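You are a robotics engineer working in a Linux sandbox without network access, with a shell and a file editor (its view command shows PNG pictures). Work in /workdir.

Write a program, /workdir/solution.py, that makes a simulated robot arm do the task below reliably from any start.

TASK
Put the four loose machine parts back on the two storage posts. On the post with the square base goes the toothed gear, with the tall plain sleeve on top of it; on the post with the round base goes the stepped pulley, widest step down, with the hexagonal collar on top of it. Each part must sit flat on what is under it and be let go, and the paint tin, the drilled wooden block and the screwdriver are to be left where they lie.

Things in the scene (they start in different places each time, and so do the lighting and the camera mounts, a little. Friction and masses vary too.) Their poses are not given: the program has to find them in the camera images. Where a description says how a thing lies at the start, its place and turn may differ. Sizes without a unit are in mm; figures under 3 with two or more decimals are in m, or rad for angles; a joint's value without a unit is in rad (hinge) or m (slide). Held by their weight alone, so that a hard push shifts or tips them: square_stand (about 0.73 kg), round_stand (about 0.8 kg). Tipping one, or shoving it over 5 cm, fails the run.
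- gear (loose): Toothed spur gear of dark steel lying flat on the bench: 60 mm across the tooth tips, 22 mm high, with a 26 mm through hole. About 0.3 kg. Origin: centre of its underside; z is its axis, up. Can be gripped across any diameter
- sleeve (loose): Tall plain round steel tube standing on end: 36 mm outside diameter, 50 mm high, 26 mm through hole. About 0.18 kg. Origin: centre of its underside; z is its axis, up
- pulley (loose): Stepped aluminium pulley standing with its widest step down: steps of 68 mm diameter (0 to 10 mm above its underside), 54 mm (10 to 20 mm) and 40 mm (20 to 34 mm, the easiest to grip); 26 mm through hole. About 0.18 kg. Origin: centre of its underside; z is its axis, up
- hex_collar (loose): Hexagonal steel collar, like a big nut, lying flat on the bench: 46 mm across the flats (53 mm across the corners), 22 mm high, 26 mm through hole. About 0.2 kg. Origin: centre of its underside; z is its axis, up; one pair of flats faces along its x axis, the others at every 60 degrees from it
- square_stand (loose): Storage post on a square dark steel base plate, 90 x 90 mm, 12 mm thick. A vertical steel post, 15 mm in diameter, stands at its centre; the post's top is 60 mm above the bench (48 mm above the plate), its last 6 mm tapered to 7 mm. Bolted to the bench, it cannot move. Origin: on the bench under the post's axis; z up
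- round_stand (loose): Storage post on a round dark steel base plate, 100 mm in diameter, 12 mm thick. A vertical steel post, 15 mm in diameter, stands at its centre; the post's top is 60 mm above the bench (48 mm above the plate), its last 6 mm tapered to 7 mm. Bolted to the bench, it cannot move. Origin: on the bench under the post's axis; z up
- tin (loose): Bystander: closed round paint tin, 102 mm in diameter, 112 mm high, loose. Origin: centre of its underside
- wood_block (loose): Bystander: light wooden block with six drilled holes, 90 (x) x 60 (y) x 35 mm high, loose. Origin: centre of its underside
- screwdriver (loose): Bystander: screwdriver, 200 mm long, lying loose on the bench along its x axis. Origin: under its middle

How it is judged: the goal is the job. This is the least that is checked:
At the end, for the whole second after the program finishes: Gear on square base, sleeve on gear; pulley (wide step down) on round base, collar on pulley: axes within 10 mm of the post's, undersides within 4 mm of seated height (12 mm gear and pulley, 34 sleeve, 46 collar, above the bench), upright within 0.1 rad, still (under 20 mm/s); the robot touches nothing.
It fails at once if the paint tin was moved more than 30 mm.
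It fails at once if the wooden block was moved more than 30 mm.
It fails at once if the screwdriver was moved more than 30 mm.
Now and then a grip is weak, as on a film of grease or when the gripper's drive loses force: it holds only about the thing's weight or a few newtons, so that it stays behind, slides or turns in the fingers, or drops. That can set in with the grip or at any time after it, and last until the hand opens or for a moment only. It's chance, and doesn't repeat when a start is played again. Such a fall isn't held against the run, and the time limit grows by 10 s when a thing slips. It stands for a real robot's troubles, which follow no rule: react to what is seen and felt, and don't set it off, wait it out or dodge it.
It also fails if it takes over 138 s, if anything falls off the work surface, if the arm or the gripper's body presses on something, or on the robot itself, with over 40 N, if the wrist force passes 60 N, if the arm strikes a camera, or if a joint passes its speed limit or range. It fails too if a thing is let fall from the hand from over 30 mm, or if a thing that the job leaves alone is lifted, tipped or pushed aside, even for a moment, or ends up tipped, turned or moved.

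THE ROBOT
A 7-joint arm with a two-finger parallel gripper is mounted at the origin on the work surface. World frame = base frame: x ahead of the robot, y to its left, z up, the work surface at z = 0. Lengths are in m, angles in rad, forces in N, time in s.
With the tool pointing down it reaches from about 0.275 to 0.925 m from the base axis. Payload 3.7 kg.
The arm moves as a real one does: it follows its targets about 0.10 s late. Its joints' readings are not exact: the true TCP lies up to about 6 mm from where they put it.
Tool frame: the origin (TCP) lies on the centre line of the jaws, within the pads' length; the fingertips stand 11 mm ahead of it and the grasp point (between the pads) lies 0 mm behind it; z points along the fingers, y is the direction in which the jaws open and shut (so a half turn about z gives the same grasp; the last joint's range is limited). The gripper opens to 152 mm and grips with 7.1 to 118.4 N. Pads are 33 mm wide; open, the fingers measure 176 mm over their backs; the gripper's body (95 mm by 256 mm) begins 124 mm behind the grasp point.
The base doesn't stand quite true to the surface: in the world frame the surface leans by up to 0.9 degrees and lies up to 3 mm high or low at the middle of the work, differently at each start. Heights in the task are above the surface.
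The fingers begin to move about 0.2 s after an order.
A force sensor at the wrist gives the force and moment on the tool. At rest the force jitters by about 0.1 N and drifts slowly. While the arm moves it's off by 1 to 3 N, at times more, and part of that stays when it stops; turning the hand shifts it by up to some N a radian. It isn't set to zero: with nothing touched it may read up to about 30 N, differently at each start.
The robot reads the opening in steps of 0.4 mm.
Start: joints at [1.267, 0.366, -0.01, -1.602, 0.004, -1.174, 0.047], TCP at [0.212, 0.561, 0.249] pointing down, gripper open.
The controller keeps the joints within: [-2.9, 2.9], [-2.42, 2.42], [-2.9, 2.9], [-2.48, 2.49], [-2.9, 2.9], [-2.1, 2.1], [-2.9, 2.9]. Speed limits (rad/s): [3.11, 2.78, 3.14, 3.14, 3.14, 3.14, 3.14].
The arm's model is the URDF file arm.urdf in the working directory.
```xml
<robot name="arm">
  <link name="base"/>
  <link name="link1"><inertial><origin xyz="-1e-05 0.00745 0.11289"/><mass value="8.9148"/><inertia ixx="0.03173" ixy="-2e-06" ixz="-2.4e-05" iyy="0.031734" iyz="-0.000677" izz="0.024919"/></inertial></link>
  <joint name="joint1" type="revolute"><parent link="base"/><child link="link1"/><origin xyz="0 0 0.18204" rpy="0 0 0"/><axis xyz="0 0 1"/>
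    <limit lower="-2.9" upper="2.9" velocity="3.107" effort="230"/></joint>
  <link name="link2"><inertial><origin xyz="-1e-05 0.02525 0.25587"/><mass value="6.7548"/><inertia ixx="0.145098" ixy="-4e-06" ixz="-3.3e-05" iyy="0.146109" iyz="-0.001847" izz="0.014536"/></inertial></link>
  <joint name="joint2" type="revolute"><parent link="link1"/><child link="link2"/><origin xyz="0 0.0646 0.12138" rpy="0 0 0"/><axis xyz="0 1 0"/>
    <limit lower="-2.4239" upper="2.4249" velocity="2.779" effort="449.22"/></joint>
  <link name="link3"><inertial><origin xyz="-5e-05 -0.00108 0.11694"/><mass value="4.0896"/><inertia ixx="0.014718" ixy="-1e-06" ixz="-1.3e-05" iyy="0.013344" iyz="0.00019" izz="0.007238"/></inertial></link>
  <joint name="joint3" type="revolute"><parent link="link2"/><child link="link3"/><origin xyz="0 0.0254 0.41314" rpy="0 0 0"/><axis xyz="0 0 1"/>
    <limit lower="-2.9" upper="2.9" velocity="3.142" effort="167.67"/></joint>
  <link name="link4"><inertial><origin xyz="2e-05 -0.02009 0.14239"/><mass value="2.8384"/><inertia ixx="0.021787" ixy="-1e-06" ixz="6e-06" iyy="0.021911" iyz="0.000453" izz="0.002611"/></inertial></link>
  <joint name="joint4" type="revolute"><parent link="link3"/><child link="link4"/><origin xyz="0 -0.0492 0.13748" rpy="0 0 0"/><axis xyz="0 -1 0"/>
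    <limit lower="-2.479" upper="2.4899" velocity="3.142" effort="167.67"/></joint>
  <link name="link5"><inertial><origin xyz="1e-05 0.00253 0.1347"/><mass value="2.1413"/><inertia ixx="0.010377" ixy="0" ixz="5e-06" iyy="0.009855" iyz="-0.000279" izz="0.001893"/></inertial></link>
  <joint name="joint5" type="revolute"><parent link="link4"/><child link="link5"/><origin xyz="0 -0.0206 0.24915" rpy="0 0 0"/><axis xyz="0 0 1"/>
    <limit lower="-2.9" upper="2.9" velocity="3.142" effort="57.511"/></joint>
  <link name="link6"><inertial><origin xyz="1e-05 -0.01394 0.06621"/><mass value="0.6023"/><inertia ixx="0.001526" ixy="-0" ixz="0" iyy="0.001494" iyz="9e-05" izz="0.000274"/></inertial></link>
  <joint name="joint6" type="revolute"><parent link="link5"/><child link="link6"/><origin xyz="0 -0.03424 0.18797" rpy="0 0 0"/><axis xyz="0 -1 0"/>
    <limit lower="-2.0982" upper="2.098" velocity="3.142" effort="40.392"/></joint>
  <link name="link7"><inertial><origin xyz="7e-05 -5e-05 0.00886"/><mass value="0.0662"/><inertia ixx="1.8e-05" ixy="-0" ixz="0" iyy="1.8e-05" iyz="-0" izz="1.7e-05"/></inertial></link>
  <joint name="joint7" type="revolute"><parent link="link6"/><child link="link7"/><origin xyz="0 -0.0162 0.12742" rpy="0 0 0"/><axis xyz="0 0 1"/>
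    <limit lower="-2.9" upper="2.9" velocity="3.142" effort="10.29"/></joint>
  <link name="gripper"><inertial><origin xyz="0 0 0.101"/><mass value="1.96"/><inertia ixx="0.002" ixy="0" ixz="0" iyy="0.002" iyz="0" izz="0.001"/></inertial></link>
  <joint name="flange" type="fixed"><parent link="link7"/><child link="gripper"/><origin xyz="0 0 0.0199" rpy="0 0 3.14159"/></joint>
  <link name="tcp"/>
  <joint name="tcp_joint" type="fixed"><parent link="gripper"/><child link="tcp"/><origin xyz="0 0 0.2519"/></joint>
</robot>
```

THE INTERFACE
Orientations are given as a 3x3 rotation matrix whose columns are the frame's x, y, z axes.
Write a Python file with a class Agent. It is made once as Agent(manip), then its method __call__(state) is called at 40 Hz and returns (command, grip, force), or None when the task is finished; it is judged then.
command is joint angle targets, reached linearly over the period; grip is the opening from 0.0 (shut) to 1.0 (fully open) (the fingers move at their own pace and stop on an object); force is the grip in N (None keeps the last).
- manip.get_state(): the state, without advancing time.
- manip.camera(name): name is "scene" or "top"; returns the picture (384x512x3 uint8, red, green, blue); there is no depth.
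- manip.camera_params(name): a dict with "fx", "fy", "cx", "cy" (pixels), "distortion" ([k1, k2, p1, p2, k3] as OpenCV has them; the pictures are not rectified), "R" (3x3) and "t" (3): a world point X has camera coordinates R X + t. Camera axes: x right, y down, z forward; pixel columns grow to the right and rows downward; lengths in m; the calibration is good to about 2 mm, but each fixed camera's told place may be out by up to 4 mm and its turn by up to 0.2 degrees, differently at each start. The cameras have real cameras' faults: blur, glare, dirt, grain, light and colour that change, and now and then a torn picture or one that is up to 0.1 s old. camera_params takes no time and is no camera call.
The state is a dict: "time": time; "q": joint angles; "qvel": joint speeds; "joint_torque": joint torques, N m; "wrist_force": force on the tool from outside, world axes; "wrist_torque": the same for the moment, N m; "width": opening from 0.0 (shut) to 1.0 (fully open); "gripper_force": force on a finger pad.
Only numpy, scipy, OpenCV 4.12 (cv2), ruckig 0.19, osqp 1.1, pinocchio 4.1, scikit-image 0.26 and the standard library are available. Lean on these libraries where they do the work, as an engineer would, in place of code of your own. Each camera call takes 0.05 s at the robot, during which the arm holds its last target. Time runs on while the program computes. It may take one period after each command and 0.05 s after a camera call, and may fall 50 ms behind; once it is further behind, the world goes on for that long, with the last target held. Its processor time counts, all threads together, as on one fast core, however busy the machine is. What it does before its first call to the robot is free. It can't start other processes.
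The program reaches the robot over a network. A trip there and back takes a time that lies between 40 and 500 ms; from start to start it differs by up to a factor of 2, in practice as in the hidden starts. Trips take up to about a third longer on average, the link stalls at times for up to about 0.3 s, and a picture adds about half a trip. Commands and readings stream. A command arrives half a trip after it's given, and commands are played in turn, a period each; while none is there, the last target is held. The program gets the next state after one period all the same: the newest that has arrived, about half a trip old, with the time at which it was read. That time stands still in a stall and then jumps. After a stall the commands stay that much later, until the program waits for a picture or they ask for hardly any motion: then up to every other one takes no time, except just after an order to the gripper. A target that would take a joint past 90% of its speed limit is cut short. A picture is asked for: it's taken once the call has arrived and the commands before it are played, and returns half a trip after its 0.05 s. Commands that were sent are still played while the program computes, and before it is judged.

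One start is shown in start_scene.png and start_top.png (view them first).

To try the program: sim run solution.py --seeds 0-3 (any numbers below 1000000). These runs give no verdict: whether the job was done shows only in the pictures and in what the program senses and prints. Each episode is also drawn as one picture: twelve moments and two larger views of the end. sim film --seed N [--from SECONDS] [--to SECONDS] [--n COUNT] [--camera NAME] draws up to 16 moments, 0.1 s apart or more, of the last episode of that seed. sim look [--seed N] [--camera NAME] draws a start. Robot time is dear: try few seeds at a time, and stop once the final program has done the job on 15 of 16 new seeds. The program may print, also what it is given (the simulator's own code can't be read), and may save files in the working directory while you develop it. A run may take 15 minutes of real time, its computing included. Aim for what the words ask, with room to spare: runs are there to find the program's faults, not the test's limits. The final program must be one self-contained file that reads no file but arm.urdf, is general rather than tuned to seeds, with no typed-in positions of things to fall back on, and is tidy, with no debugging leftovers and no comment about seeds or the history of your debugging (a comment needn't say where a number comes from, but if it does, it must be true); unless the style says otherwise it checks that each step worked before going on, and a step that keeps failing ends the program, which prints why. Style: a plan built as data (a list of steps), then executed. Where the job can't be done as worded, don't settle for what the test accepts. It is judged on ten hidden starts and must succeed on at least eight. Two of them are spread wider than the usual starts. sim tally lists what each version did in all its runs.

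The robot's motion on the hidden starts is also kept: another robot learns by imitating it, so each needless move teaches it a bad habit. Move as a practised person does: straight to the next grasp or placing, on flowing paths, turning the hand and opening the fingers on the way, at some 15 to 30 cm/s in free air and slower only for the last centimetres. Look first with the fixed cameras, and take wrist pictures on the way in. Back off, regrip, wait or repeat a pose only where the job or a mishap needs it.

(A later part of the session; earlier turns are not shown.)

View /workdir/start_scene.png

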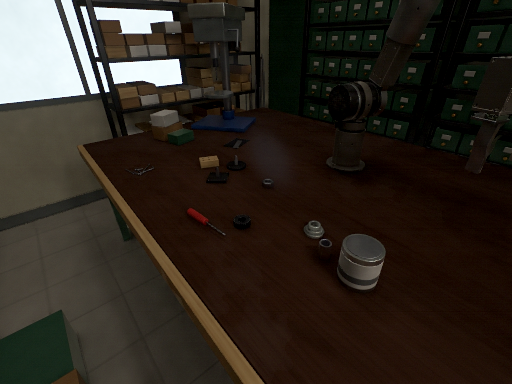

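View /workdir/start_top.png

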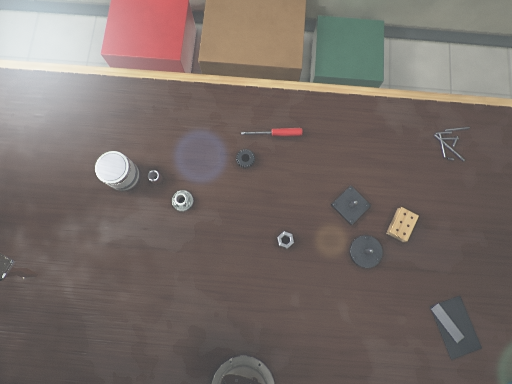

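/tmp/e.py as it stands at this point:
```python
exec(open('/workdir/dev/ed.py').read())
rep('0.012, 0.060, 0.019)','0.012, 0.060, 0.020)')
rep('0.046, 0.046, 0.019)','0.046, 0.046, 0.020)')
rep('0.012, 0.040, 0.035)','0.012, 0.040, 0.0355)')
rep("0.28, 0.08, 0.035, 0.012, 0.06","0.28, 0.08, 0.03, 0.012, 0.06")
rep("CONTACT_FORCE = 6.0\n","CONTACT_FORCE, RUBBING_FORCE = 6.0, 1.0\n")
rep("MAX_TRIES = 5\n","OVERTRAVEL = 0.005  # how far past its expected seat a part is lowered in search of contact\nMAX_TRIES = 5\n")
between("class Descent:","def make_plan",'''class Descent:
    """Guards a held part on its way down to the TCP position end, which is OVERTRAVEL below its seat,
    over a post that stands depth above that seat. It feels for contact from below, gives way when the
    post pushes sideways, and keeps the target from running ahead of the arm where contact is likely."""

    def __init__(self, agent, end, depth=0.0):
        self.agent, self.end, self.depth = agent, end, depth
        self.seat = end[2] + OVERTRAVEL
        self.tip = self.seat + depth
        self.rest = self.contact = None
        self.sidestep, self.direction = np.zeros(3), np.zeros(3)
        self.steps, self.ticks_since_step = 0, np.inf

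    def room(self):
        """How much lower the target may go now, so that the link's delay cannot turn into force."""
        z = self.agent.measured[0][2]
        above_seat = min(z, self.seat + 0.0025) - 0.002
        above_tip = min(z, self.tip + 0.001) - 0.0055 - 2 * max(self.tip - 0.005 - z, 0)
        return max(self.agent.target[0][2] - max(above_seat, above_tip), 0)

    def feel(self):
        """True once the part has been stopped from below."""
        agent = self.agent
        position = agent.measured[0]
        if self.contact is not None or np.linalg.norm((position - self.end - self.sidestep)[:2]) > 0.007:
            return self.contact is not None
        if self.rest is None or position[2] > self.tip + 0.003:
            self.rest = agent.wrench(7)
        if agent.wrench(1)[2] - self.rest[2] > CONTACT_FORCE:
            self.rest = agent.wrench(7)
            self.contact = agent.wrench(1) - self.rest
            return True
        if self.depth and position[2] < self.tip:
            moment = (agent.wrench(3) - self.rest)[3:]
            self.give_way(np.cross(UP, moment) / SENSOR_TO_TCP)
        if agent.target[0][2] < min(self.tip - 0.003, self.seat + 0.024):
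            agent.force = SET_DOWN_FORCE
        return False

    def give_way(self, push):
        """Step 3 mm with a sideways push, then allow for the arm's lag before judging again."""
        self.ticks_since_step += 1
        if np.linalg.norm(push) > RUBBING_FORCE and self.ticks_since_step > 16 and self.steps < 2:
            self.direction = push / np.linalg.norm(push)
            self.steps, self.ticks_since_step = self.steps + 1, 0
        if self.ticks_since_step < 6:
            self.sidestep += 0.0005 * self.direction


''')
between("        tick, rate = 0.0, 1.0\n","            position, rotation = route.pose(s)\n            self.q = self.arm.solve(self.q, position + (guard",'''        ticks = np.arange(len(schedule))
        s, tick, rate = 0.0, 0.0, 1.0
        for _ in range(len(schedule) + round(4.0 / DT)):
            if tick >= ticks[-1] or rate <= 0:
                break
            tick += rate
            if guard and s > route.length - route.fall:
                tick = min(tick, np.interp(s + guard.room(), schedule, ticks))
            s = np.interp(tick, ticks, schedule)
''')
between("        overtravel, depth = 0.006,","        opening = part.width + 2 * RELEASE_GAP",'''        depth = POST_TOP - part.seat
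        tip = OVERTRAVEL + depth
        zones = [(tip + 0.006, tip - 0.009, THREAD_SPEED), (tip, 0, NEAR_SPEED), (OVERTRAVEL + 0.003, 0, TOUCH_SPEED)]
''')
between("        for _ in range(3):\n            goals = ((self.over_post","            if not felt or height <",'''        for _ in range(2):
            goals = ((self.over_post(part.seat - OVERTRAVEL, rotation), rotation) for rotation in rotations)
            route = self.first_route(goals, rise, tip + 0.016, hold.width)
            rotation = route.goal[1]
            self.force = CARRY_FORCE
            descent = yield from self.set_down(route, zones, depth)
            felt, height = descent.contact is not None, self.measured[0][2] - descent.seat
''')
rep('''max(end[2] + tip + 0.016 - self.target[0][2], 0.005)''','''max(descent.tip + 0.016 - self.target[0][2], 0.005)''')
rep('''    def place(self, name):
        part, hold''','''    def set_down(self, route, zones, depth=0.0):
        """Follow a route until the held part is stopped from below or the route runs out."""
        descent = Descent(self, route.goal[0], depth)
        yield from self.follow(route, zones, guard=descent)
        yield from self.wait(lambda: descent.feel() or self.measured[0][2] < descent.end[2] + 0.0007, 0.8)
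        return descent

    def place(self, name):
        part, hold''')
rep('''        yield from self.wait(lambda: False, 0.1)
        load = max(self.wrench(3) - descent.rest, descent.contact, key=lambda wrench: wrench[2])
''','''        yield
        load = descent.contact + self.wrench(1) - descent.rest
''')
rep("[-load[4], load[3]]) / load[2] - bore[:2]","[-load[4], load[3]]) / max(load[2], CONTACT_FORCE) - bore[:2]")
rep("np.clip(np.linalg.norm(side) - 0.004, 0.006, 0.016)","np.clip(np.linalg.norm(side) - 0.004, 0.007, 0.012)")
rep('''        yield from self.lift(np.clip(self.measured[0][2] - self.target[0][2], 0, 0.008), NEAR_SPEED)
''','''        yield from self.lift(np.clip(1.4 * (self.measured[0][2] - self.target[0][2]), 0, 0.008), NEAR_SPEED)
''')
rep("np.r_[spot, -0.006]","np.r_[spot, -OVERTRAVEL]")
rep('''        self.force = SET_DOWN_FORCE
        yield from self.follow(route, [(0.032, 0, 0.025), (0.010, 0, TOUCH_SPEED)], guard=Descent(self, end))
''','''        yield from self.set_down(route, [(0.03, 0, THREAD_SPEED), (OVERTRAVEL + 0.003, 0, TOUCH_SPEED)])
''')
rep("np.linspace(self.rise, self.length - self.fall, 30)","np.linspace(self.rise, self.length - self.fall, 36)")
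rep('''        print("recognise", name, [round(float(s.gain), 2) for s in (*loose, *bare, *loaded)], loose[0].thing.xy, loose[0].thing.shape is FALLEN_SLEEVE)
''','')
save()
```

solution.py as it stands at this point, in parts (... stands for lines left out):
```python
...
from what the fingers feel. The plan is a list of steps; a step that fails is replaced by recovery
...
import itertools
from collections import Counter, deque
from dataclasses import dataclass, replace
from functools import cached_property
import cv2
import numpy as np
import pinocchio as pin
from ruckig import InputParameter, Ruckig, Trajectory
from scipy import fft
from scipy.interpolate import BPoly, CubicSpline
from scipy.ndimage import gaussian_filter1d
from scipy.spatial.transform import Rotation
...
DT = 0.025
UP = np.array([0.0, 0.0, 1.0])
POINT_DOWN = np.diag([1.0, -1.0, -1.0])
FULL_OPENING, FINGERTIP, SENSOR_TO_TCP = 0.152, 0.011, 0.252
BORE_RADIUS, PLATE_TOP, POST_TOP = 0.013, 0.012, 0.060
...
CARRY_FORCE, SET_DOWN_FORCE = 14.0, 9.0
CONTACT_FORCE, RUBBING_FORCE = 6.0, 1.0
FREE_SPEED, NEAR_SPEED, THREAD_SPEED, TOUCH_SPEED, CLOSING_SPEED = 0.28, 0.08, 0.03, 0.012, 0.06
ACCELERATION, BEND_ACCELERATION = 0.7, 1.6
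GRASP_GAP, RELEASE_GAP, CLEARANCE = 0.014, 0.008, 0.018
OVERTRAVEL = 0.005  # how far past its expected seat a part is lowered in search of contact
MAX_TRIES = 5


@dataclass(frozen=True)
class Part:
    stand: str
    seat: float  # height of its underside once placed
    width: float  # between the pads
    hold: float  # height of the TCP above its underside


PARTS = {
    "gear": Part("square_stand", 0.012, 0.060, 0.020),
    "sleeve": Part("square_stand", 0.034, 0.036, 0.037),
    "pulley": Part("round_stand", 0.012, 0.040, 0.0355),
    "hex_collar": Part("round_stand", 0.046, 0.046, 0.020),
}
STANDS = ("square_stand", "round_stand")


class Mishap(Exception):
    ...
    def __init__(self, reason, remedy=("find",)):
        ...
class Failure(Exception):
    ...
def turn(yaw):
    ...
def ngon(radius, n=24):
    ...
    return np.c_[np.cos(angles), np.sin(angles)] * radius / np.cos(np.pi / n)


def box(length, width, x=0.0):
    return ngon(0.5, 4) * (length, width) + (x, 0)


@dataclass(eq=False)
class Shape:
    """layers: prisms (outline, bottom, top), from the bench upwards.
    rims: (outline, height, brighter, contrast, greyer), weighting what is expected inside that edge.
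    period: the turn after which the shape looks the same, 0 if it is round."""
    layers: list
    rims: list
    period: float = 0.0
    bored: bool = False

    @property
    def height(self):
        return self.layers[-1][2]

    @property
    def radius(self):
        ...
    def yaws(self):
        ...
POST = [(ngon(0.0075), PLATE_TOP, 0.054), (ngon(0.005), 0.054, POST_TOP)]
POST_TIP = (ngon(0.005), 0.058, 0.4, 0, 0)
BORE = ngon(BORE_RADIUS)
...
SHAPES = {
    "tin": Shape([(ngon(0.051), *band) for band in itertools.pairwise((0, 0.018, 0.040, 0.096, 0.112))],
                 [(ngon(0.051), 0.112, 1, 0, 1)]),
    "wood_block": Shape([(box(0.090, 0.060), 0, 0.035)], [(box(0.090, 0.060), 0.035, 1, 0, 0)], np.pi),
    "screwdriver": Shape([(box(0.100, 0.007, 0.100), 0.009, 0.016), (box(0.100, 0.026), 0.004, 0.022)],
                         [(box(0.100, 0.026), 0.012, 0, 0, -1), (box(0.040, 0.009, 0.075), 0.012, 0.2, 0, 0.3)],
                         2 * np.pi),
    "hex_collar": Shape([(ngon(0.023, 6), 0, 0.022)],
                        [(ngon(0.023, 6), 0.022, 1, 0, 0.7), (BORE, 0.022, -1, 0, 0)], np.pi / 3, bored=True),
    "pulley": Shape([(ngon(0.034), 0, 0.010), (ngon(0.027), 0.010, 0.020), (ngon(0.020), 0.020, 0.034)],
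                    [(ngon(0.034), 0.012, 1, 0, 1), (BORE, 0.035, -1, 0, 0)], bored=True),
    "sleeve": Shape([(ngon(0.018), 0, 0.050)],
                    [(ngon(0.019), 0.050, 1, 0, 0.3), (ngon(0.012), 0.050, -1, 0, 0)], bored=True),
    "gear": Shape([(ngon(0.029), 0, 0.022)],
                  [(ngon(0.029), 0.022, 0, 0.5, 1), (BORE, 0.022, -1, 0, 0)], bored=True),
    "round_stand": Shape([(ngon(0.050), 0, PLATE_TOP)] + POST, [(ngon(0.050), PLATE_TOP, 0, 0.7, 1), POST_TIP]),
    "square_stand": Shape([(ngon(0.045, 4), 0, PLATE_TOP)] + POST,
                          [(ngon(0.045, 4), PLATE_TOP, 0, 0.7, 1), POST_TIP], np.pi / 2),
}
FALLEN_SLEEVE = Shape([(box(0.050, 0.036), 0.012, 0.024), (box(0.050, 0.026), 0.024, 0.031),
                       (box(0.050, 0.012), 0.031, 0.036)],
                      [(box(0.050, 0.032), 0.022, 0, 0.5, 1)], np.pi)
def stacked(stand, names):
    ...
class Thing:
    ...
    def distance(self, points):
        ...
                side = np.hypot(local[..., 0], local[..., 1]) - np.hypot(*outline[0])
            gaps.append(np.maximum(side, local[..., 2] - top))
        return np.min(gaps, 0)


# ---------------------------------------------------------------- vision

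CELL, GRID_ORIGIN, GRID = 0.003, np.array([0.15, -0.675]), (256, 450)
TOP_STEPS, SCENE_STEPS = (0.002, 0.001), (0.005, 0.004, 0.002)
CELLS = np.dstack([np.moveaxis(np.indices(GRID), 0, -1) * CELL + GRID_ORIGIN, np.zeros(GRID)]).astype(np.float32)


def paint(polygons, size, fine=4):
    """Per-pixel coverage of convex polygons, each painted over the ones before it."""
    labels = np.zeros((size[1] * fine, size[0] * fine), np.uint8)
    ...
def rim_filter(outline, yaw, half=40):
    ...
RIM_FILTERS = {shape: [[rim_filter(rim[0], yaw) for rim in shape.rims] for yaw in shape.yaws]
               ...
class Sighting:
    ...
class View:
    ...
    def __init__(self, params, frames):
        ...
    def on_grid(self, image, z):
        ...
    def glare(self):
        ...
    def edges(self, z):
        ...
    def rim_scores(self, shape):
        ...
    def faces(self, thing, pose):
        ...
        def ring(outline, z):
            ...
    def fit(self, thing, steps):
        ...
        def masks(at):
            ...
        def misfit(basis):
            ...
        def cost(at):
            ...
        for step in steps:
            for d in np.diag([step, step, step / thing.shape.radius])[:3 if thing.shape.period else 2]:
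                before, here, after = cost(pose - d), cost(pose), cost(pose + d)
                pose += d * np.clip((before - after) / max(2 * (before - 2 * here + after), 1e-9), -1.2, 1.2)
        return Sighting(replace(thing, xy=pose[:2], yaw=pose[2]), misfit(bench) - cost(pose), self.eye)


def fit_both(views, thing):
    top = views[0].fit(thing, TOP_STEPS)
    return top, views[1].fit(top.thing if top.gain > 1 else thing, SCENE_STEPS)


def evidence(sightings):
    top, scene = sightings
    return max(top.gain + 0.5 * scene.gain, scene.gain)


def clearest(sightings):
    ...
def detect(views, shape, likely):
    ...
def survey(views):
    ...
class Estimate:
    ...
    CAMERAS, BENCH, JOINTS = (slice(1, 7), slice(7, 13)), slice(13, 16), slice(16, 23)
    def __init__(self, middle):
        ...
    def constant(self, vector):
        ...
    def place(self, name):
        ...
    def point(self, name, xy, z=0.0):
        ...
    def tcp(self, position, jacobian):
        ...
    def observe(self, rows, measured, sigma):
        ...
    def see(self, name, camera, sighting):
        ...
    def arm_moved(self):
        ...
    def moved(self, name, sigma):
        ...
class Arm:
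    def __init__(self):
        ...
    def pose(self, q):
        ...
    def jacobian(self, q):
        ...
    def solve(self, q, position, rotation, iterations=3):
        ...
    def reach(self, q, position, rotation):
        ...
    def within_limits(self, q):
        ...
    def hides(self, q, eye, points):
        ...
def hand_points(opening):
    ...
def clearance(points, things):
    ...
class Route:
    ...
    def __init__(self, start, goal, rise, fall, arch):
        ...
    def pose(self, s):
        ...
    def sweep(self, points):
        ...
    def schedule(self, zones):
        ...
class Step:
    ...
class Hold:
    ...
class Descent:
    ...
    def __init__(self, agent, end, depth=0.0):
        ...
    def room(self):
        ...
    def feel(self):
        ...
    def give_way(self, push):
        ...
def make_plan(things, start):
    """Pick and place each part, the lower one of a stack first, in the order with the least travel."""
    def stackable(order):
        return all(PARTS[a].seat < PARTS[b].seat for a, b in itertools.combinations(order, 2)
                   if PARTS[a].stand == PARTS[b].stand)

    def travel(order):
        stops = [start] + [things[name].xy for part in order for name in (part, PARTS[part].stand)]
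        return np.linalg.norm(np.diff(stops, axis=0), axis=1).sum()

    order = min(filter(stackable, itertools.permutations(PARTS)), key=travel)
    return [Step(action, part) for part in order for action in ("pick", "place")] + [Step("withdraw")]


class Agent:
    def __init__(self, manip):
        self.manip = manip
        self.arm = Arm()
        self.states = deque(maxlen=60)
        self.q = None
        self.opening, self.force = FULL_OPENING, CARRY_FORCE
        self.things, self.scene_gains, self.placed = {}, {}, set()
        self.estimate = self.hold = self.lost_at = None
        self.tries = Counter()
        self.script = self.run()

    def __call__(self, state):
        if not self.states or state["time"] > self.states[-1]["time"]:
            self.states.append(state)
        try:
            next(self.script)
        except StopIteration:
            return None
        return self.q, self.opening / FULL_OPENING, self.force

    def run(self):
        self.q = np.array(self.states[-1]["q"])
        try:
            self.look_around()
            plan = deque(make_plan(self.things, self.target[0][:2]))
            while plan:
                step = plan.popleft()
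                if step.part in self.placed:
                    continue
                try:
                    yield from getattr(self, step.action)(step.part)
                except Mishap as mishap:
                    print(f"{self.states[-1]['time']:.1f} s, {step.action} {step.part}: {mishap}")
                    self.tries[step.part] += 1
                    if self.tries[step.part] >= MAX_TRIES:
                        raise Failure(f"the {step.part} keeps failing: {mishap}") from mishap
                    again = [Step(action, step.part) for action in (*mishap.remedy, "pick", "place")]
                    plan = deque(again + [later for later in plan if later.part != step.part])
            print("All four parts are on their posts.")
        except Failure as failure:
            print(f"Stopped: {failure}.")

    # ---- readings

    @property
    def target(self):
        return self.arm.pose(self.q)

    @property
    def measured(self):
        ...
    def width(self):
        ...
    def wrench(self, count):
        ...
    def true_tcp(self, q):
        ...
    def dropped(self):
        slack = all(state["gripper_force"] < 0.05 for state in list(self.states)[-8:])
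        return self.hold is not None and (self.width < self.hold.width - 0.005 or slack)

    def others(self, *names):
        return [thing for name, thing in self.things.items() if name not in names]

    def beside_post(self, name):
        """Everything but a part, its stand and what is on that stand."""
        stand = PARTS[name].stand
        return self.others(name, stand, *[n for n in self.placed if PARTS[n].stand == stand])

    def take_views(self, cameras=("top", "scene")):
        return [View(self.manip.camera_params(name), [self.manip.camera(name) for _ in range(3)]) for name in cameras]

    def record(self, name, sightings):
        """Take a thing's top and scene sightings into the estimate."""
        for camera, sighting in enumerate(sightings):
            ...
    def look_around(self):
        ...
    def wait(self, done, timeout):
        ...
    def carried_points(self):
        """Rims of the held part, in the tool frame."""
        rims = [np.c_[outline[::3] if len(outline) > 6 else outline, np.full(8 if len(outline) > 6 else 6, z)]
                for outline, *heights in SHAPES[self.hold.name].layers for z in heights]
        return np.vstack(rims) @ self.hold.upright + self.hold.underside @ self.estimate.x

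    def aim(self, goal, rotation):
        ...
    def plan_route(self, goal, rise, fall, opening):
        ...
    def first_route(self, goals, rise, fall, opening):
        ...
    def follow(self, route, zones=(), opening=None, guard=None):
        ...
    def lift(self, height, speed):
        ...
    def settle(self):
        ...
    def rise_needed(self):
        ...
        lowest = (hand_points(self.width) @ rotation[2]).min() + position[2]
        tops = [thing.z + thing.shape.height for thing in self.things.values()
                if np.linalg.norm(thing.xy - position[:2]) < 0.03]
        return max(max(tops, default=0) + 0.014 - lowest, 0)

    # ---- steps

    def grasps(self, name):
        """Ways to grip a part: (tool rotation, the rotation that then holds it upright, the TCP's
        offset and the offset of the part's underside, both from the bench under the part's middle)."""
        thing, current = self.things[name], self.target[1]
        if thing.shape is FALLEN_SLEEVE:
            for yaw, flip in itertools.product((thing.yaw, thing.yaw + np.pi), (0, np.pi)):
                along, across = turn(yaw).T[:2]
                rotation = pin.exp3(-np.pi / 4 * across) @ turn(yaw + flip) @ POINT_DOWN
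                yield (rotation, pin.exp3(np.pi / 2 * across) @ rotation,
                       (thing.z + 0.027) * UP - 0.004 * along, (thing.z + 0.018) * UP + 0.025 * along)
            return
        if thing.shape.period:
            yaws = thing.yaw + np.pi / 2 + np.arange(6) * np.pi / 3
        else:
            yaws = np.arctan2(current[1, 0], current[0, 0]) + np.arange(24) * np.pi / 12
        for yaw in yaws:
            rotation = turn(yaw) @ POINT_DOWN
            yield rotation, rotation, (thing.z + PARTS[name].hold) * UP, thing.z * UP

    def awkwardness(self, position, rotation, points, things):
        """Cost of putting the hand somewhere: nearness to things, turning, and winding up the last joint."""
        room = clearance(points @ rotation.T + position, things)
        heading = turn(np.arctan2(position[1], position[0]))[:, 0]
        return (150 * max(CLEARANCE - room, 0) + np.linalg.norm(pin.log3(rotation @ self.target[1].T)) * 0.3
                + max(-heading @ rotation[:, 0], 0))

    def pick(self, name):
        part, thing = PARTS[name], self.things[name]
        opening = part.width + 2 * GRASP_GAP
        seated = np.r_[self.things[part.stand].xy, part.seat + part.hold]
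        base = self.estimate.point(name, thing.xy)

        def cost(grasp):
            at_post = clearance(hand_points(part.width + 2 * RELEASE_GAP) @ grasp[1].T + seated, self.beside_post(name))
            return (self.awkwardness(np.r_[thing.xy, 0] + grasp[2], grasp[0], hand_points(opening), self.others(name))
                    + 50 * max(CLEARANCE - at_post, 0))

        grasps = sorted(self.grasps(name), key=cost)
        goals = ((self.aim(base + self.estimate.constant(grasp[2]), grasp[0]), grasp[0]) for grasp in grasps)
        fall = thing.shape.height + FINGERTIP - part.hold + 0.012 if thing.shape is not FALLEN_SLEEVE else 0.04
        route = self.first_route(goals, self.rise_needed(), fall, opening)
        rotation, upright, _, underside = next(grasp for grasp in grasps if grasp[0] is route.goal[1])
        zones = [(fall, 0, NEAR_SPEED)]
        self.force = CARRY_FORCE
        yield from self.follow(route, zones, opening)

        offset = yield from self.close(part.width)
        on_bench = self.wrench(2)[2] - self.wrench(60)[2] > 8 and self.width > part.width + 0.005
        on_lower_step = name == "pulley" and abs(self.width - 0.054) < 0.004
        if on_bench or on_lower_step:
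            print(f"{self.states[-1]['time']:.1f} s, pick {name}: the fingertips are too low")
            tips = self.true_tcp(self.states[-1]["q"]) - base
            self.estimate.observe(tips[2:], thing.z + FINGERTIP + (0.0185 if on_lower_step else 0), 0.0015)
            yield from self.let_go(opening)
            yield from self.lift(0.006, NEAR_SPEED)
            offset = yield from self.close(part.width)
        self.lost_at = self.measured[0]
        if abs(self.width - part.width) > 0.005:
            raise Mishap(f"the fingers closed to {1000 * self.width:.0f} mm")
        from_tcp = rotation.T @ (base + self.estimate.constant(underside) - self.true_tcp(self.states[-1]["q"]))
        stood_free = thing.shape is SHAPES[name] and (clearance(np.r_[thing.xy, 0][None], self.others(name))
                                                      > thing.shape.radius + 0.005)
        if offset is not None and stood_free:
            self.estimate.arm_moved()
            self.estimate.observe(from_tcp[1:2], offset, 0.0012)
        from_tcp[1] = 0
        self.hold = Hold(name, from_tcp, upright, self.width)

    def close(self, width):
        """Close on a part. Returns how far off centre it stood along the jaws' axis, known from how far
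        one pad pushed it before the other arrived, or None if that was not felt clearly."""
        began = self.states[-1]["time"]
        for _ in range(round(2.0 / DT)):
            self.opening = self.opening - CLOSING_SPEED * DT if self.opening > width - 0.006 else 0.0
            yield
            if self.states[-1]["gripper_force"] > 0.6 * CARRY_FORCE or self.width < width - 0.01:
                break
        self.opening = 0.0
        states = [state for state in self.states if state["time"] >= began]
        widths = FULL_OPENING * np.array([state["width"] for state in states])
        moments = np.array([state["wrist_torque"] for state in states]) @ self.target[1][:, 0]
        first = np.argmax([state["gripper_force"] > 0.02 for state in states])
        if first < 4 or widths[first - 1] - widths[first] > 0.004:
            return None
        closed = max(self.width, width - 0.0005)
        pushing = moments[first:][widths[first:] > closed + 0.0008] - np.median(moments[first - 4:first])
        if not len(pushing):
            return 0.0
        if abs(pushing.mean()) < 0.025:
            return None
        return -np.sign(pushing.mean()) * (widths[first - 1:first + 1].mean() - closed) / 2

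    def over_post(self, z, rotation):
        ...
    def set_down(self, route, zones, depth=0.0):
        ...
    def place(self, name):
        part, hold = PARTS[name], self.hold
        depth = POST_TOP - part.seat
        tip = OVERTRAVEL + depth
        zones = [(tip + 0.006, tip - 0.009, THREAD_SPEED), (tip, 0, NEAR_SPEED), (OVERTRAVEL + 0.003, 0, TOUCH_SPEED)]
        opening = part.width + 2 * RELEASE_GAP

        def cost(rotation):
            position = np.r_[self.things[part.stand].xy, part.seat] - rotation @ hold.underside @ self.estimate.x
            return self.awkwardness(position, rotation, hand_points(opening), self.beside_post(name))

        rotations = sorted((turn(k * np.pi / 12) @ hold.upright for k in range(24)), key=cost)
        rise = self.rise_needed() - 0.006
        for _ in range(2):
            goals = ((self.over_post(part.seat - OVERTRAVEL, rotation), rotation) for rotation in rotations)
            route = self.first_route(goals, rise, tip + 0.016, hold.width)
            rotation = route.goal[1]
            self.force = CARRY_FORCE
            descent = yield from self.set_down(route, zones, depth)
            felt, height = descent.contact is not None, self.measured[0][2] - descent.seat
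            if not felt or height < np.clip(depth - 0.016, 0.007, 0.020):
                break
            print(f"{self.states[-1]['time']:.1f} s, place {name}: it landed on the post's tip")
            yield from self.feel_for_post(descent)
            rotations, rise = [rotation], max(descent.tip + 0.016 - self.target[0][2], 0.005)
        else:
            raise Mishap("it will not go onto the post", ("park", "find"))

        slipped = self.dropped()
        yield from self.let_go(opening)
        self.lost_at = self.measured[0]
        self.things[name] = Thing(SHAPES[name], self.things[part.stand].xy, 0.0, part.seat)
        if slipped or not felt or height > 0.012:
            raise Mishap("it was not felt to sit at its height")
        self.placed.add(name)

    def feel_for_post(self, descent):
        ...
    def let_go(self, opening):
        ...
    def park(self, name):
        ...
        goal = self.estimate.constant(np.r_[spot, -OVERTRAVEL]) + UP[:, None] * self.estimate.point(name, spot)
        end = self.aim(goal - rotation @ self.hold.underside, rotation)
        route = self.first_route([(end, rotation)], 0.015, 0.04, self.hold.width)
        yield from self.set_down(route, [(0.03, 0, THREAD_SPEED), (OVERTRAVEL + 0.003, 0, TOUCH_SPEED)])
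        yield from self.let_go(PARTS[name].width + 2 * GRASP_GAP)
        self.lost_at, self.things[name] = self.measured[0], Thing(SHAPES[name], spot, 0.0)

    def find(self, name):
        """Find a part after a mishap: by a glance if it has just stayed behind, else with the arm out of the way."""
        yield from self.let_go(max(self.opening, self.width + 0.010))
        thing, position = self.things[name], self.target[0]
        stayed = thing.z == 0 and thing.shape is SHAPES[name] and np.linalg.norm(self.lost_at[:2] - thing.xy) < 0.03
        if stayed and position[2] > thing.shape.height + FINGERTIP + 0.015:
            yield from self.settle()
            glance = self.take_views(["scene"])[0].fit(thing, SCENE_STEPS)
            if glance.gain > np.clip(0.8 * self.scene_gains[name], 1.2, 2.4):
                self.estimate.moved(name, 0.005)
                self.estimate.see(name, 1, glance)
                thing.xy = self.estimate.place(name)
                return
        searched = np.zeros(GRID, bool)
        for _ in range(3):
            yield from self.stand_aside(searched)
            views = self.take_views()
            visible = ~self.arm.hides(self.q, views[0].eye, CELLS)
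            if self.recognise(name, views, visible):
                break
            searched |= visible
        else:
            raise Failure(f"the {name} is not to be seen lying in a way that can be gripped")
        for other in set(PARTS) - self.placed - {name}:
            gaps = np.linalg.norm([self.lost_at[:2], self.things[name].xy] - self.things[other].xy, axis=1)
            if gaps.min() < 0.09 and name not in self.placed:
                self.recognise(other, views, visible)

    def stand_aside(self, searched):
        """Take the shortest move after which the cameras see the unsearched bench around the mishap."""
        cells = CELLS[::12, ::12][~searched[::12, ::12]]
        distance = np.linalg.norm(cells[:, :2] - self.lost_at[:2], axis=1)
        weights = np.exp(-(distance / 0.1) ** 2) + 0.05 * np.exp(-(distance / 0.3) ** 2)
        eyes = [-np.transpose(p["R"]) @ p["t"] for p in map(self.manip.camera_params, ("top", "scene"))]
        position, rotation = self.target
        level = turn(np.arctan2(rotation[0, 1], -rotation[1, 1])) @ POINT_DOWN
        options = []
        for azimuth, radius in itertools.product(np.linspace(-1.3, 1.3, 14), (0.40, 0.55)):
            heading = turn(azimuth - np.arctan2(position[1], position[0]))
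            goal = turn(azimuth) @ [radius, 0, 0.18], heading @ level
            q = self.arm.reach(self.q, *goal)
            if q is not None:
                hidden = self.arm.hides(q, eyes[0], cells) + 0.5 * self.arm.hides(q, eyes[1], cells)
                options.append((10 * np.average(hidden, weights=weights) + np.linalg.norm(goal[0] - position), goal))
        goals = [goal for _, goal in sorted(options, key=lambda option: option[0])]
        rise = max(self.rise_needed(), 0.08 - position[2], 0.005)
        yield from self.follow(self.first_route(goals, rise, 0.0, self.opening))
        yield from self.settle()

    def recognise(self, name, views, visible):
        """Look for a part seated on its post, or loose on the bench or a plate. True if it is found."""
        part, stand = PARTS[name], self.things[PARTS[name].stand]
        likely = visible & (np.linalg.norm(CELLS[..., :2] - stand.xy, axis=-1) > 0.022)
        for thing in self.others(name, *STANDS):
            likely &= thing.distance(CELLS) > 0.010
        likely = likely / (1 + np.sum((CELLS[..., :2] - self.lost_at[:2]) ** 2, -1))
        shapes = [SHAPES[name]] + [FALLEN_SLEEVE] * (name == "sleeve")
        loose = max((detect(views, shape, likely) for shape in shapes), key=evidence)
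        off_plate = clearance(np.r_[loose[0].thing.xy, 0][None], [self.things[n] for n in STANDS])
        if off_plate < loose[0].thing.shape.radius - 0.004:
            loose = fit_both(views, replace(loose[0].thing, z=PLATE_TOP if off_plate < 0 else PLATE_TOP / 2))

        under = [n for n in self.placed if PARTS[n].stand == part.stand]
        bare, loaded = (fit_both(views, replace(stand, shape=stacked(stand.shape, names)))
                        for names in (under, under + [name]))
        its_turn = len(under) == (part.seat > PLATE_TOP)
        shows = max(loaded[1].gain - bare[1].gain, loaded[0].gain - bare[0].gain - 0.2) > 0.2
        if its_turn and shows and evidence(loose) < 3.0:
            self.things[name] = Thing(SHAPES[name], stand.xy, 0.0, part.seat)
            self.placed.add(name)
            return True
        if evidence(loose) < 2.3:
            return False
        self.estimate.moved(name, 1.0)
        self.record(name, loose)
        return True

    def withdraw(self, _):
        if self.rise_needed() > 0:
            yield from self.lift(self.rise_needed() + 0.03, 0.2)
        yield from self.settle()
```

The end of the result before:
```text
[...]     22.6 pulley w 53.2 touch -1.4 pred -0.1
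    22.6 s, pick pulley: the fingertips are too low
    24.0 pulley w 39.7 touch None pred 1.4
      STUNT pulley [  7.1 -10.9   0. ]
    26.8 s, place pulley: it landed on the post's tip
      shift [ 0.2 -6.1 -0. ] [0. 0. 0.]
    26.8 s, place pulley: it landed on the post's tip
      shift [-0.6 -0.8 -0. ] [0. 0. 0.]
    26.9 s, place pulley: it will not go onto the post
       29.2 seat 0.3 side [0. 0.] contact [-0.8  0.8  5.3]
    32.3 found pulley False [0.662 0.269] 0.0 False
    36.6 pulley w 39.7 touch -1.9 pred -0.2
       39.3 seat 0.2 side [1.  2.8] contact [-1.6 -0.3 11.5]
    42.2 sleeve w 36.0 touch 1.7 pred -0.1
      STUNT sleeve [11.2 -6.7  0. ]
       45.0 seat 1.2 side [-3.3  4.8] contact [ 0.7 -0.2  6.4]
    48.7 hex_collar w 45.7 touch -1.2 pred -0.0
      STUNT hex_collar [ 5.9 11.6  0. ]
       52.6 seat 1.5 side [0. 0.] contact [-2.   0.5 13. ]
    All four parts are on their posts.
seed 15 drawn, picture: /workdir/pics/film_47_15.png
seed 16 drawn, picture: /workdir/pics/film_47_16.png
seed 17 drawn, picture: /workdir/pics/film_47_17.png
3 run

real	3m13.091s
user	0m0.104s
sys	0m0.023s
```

```bash
cd /workdir; cat > /tmp/e.py <<'E'
exec(open('/workdir/dev/ed.py').read())
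rep("np.array([0.15, -0.675])","np.array([0.17, -0.675])")
rep('''        if self.contact is not None or np.linalg.norm((position - self.end - self.sidestep)[:2]) > 0.007:
            return self.contact is not None
''','''        self.was_above |= position[2] > self.tip + 0.008
        lined_up = np.linalg.norm((position - self.end - self.sidestep)[:2]) < 0.007
        if self.contact is not None or not (self.was_above and lined_up):
            return self.contact is not None
''')
rep("        self.rest = self.contact = None\n","        self.was_above = False\n        self.rest = self.contact = None\n")
between("def fit_both","def evidence",'''def fit_both(views, thing, top_steps=FINE_STEPS):
    top = views[0].fit(thing, top_steps)
    return top, views[1].fit(top.thing if top.gain > 1 else thing, WIDE_STEPS)


''')
rep("TOP_STEPS, SCENE_STEPS = (","FINE_STEPS, WIDE_STEPS = (")
between("    def find(self","    def stand_aside",'''    def find(self, name):
        """Find a part after a mishap: by a glance if it has just stayed behind, else with the arm out of the way."""
        yield from self.let_go(max(self.opening, self.width + 0.010))
        if (yield from self.glance(name)):
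            return
        searched = np.zeros(GRID, bool)
        for _ in range(3):
            yield from self.stand_aside(searched)
            views = self.take_views()
            visible = ~self.arm.hides(self.q, views[0].eye, CELLS)
            searched |= visible
            loose = self.detect_loose(name, views, visible)
            if self.shows_on_post(name, views) and evidence(loose) < 3.0:
                self.put_on_post(name)
                self.placed.add(name)
                return
            if self.accept(name, loose):
                break
        else:
            raise Failure(f"the {name} is not to be seen lying in a way that can be gripped")
        for other in PARTS:  # it may have knocked a neighbour as it fell
            gaps = np.linalg.norm([self.lost_at[:2], self.things[name].xy] - self.things[other].xy, axis=1)
            if other != name and other not in self.placed and gaps.min() < 0.09:
                self.accept(other, self.detect_loose(other, views, visible))

    def glance(self, name):
        """True if the part never left the bench and the scene camera shows it standing there."""
        thing = self.things[name]
        clear = thing.shape.height + FINGERTIP + 0.015
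        stayed = np.linalg.norm(self.lost_at[:2] - thing.xy) < 0.03 and self.lost_at[2] < clear + 0.01
        if not stayed or thing.z > 0 or thing.shape is FALLEN_SLEEVE or self.target[0][2] < clear:
            return False
        yield from self.settle()
        sighting = self.take_views(["scene"])[0].fit(thing, WIDE_STEPS)
        if sighting.gain < np.clip(0.8 * self.scene_gains[name], 1.2, 2.4):
            return False
        self.estimate.moved(name, 0.005)
        self.estimate.see(name, 1, sighting)
        thing.xy = self.estimate.place(name)
        return True

''')
between("    def recognise","    def withdraw",'''    def detect_loose(self, name, views, visible):
        """The best sightings of a part lying anywhere but on its post: on the bench, on a plate or leaning on one."""
        likely = visible & (np.linalg.norm(CELLS[..., :2] - self.things[PARTS[name].stand].xy, axis=-1) > 0.022)
        for thing in self.others(name, *STANDS):
            likely &= thing.distance(CELLS) > 0.010
        likely = likely / (1 + np.sum((CELLS[..., :2] - self.lost_at[:2]) ** 2, -1))
        shapes = [SHAPES[name]] + [FALLEN_SLEEVE] * (name == "sleeve")
        sightings = max((detect(views, shape, likely) for shape in shapes), key=evidence)
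        thing = clearest(sightings).thing
        off_plate = clearance(np.r_[thing.xy, 0][None], [self.things[stand] for stand in STANDS])
        if off_plate > thing.shape.radius - 0.004:
            return sightings
        return fit_both(views, replace(thing, z=PLATE_TOP if off_plate < 0 else PLATE_TOP / 2))

    def accept(self, name, sightings):
        """Take convincing sightings as a part's new place."""
        convincing = evidence(sightings) > 2.3
        if convincing:
            self.estimate.moved(name, 1.0)
            self.record(name, sightings)
        return convincing

    def shows_on_post(self, name, views):
        """Whether a part's stand looks more like itself with that part than without. Also renews the stand's place."""
        stand, under = PARTS[name].stand, self.under(name)
        thing = self.things[stand]
        bare, loaded = (fit_both(views, replace(thing, shape=stacked(thing.shape, names)), WIDE_STEPS)
                        for names in (under, under + [name]))
        best = max(bare, loaded, key=evidence)
        if best[0].gain > 2.5:
            self.estimate.moved(stand, 0.01)
            self.estimate.see(stand, 0, best[0])
            thing.xy = self.estimate.place(stand)
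        return max(loaded[1].gain - bare[1].gain, loaded[0].gain - bare[0].gain - 0.2) > 0.2

''')
between("    def beside_post","    def take_views",'''    def under(self, name):
        """The parts already on a part's post."""
        return [other for other in self.placed if PARTS[other].stand == PARTS[name].stand]

    def beside_post(self, name):
        return self.others(name, PARTS[name].stand, *self.under(name))

    def put_on_post(self, name):
        self.things[name] = Thing(SHAPES[name], self.things[PARTS[name].stand].xy, 0.0, PARTS[name].seat)

''')
rep("        self.things[name] = Thing(SHAPES[name], self.things[part.stand].xy, 0.0, part.seat)\n","        self.put_on_post(name)\n")
between("        rims = [np.c_[outline[::3]","        return np.vstack(rims)",'''        rims = [np.insert(outline[::max(len(outline) // 8, 1)], 2, z, axis=1)
                for outline, *heights in SHAPES[self.hold.name].layers for z in heights]
''')
rep('''@dataclass
class Hold:''','''@dataclass
class Grasp:
    """A way to grip a part. The offsets are from the bench under the part's middle."""
    rotation: np.ndarray
    upright: np.ndarray  # the tool rotation that then holds the part upright
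    tcp_offset: np.ndarray
    underside_offset: np.ndarray


@dataclass
class Hold:''')
between("    def grasps(self","    def awkwardness",'''    def grasps(self, name):
        """From above with the jaws across any diameter, or a pair of flats. A fallen sleeve is taken with the
        hand leaning 45 degrees, so that leaning it the other way stands the sleeve up."""
        thing, current = self.things[name], self.target[1]
        if thing.shape is FALLEN_SLEEVE:
            for yaw, flip in itertools.product((thing.yaw, thing.yaw + np.pi), (0, np.pi)):
                along, across = turn(yaw).T[:2]
                rotation = pin.exp3(-np.pi / 4 * across) @ turn(yaw + flip) @ POINT_DOWN
                yield Grasp(rotation, pin.exp3(np.pi / 2 * across) @ rotation,
                            (thing.z + 0.027) * UP - 0.004 * along, (thing.z + 0.018) * UP + 0.025 * along)
            return
        if thing.shape.period:
            yaws = thing.yaw + np.pi / 2 + np.arange(6) * np.pi / 3
        else:
            yaws = np.arctan2(current[1, 0], current[0, 0]) + np.arange(24) * np.pi / 12
        for yaw in yaws:
            rotation = turn(yaw) @ POINT_DOWN
            yield Grasp(rotation, rotation, (thing.z + PARTS[name].hold) * UP, thing.z * UP)

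''')
between("    def pick(self","    def close(self",'''    def pick(self, name):
        part, thing = PARTS[name], self.things[name]
        opening = part.width + 2 * GRASP_GAP
        seated = np.r_[self.things[part.stand].xy, part.seat + part.hold]
        base = self.estimate.point(name, thing.xy)

        def cost(grasp):
            here = np.r_[thing.xy, 0] + grasp.tcp_offset
            at_post = hand_points(part.width + 2 * RELEASE_GAP) @ grasp.upright.T + seated
            return (self.awkwardness(here, grasp.rotation, hand_points(opening), self.others(name))
                    + 50 * max(CLEARANCE - clearance(at_post, self.beside_post(name)), 0))

        grasps = sorted(self.grasps(name), key=cost)
        goals = ((self.aim(base + self.estimate.constant(g.tcp_offset), g.rotation), g.rotation) for g in grasps)
        fall = 0.04 if thing.shape is FALLEN_SLEEVE else thing.shape.height + FINGERTIP - part.hold + 0.012
        route = self.first_route(goals, self.rise_needed(), fall, opening)
        grasp = next(g for g in grasps if g.rotation is route.goal[1])
        self.force = CARRY_FORCE
        yield from self.follow(route, [(fall, 0, NEAR_SPEED)], opening)

        offset = yield from self.close(part.width)
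        on_bench = self.wrench(2)[2] - self.wrench(60)[2] > 8 and self.width > part.width + 0.005
        on_lower_step = name == "pulley" and abs(self.width - 0.054) < 0.004
        if on_bench or on_lower_step:
            self.report(f"pick {name}: the fingertips are too low")
            tcp = self.true_tcp(self.states[-1]["q"]) - base
            self.estimate.observe(tcp[2:], thing.z + FINGERTIP + (0.0185 if on_lower_step else 0), 0.0015)
            yield from self.let_go(opening)
            yield from self.lift(0.006, NEAR_SPEED)
            offset = yield from self.close(part.width)
        self.lost_at = self.measured[0]
        if abs(self.width - part.width) > 0.005:
            raise Mishap(f"the fingers closed to {1000 * self.width:.0f} mm")

        underside = base + self.estimate.constant(grasp.underside_offset)
        underside = grasp.rotation.T @ (underside - self.true_tcp(self.states[-1]["q"]))
        stood_free = clearance(np.r_[thing.xy, 0][None], self.others(name)) > thing.shape.radius + 0.005
        if offset is not None and stood_free and thing.shape is not FALLEN_SLEEVE:
            self.estimate.arm_moved()
            self.estimate.observe(underside[1:2], offset, 0.0012)
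        underside[1] = 0  # the jaws have centred it
        self.hold = Hold(name, underside, grasp.upright, self.width)

''')
rep('''print(f"{self.states[-1]['time']:.1f} s, {step.action} {step.part}: {mishap}")''','''self.report(f"{step.action} {step.part}: {mishap}")''')
rep('''print(f"{self.states[-1]['time']:.1f} s, place {name}: it landed on the post's tip")''','''self.report(f"place {name}: it landed on the post's tip")''')
rep('''    # ---- readings
''','''    def report(self, text):
        print(f"{self.states[-1]['time']:.1f} s, {text}")

    # ---- readings
''')
rep('''            if not felt or height < np.clip(depth - 0.016, 0.007, 0.020):
                break
''','''            if not felt or height < np.clip(depth - 0.016, 0.007, 0.020):
                break  # too low for the post to be anywhere but in the bore
''')
save()
E
python3 /tmp/e.py
cat > dev/mock.py <<'E'
"""Kinematic mock: perfect tracking, random wide and crowded layouts. Tests planning only."""
import sys; sys.path.insert(0,'.')
import solution as S
from solution import *
import io,contextlib,time
from multiprocessing import Pool
def job(seed):
    rng=np.random.default_rng(seed); T={}
    T['tin']=Thing(SHAPES['tin'],np.r_[rng.uniform(.48,.68),rng.uniform(.36,.54)],0)
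    T['wood_block']=Thing(SHAPES['wood_block'],np.r_[rng.uniform(.45,.62),rng.uniform(-.54,-.38)],rng.uniform(-.6,.6))
    T['screwdriver']=Thing(SHAPES['screwdriver'],np.r_[rng.uniform(.73,.87),rng.uniform(-.2,.05)],1.57+rng.uniform(-.5,.5))
    for n in (*STANDS,*PARTS):
        sh=FALLEN_SLEEVE if n=='sleeve' and seed%4==0 else SHAPES[n]
        while 1:
            xy=np.r_[rng.uniform(.3,.78),rng.uniform(-.45,.45)]
            if .34<np.linalg.norm(xy)<.8 and clearance(np.r_[xy,0][None],list(T.values()))>sh.radius+.02: break
        T[n]=Thing(sh,xy,rng.uniform(0,3))
    eyes=np.array([.34,0,1.18]),np.array([1.1,.66,.55])
    S.survey=lambda v:{n:[Sighting(replace(t),4,e) for e in eyes] for n,t in T.items()}
    a=Agent(None); a.take_views=lambda:None
    q=np.array([1.267,.366,-.01,-1.602,.004,-1.174,.047]); w=.152; t=0; cur=[None]; mc=(1,''); vm=0; ct=0; zmax=0; qm=0
    pk=a.pick
    def pick(n): cur[0]=n; yield from pk(n)
    a.pick=pick; out=io.StringIO(); gf=0; F=0
    with contextlib.redirect_stdout(out):
      while t<138:
        t0=time.process_time()
        r=a(dict(time=t,q=q,width=w/.152,gripper_force=gf,wrist_force=np.array([0,0,F]),wrist_torque=np.zeros(3)))
        if t: ct=max(ct,time.process_time()-t0)
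        if r is None: break
        vm=max(vm,np.abs(r[0]-q).max()/DT); q=r[0]; qm=max(qm,abs(q[6])); t+=DT; n=cur[0]; p,R=a.arm.pose(q)
        w+=np.clip(r[1]*.152-w,-.008,.008); gf=0
        if (a.hold or np.linalg.norm(p[:2]-a.things[n].xy)<.01 and p[2]<.045) and w<PARTS[n].width: w=PARTS[n].width; gf=14
        pts=hand_points(w); F=0
        if a.hold:
            u=p+R@a.hold.underside@a.estimate.x
            if np.linalg.norm(u[:2]-T[PARTS[n].stand].xy)<.005 and u[2]<PARTS[n].seat: F=15
            pts=np.vstack([pts,a.carried_points()])
        for m,th in a.things.items():
            if m!=n and np.linalg.norm(th.xy-p[:2])>.03: mc=min(mc,(th.distance(pts@R.T+p).min(),m+' '+n))
    return seed,round(t,1),round(mc[0]*1e3,1),mc[1],round(vm,2),round(qm,2),round(ct,2),out.getvalue().strip()
with Pool(4) as p: R=p.map(job,range(int(sys.argv[1])))
for r in R:
    if not r[-1].startswith('All') or r[2]<9 or r[4]>2.2: print(r)
print(np.percentile([(r[1],r[2],r[4],r[5],r[6]) for r in R],[0,10,50,90,100],axis=0).round(2))
E
export OMP_NUM_THREADS=1 OPENBLAS_NUM_THREADS=1; time python3 dev/mock.py 160
```

```text
(4, 11.9, np.float64(31.3), 'square_stand pulley', np.float64(0.62), np.float64(1.17), 0.09, 'Stopped: the arm cannot get to where it has to go.')
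(24, 14.7, np.float64(34.2), 'hex_collar gear', np.float64(0.8), np.float64(1.31), 0.11, 'Stopped: the arm cannot get to where it has to go.')
(32, 26.3, np.float64(12.7), 'hex_collar sleeve', np.float64(2.22), np.float64(2.56), 0.1, 'All four parts are on their posts.')
(36, 6.5, np.float64(36.0), 'round_stand pulley', np.float64(0.64), np.float64(1.29), 0.08, 'Stopped: the arm cannot get to where it has to go.')
(40, 7.6, np.float64(41.7), 'square_stand gear', np.float64(0.8), np.float64(1.34), 0.04, 'Stopped: the arm cannot get to where it has to go.')
(44, 0, 1000.0, '', 0, 0, 0, 'Stopped: the arm cannot get to where it has to go.')
(48, 2.5, np.float64(147.5), 'round_stand pulley', np.float64(0.59), np.float64(0.49), 0.04, 'Stopped: the arm cannot get to where it has to go.')
(56, 14.9, np.float64(20.4), 'square_stand gear', np.float64(2.08), np.float64(2.67), 0.11, 'Stopped: the arm cannot get to where it has to go.')
(64, 9.3, np.float64(36.6), 'tin sleeve', np.float64(2.07), np.float64(1.06), 0.14, 'Stopped: the arm cannot get to where it has to go.')
(69, 8.9, np.float64(33.0), 'round_stand pulley', np.float64(0.91), np.float64(1.42), 0.08, 'Stopped: the arm cannot get to where it has to go.')
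(72, 24.0, np.float64(-26.9), 'tin sleeve', np.float64(2.09), np.float64(2.56), 0.34, 'All four parts are on their posts.')
(88, 5.7, np.float64(42.5), 'round_stand pulley', np.float64(0.6), np.float64(1.01), 0.08, 'Stopped: the arm cannot get to where it has to go.')
(92, 27.9, np.float64(-13.8), 'tin sleeve', np.float64(1.95), np.float64(2.26), 0.19, 'All four parts are on their posts.')
(108, 16.0, np.float64(13.4), 'round_stand hex_collar', np.float64(0.59), np.float64(1.39), 0.12, 'Stopped: the arm cannot get to where it has to go.')
(112, 17.7, np.float64(18.7), 'square_stand hex_collar', np.float64(0.88), np.float64(1.38), 0.07, 'Stopped: the arm cannot get to where it has to go.')
(124, 23.8, np.float64(15.7), 'square_stand sleeve', np.float64(2.22), np.float64(2.58), 0.14, 'All four parts are on their posts.')
(128, 27.4, np.float64(19.9), 'wood_block pulley', np.float64(2.24), np.float64(2.55), 0.07, 'All four parts are on their posts.')
(134, 6.0, np.float64(35.4), 'sleeve gear', np.float64(0.75), np.float64(1.48), 0.11, 'Stopped: the arm cannot get to where it has to go.')
(144, 20.7, np.float64(17.7), 'hex_collar sleeve', np.float64(0.84), np.float64(1.43), 0.18, 'Stopped: the arm cannot get to where it has to go.')
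(157, 8.5, np.float64(26.1), 'tin pulley', np.float64(0.6), np.float64(0.97), 0.09, 'Stopped: the arm cannot get to where it has to go.')
[[ 0.000e+00 -2.690e+01  0.000e+00  0.000e+00  0.000e+00]
 [ 2.139e+01  1.336e+01  6.500e-01  1.350e+00  6.000e-02]
 [ 2.485e+01  2.095e+01  8.000e-01  1.520e+00  1.000e-01]
 [ 2.742e+01  3.432e+01  2.020e+00  2.440e+00  1.300e-01]
 [ 3.190e+01  1.000e+03  2.240e+00  2.790e+00  3.700e-01]]

real	1m55.630s
user	7m3.353s
sys	0m2.540s
```

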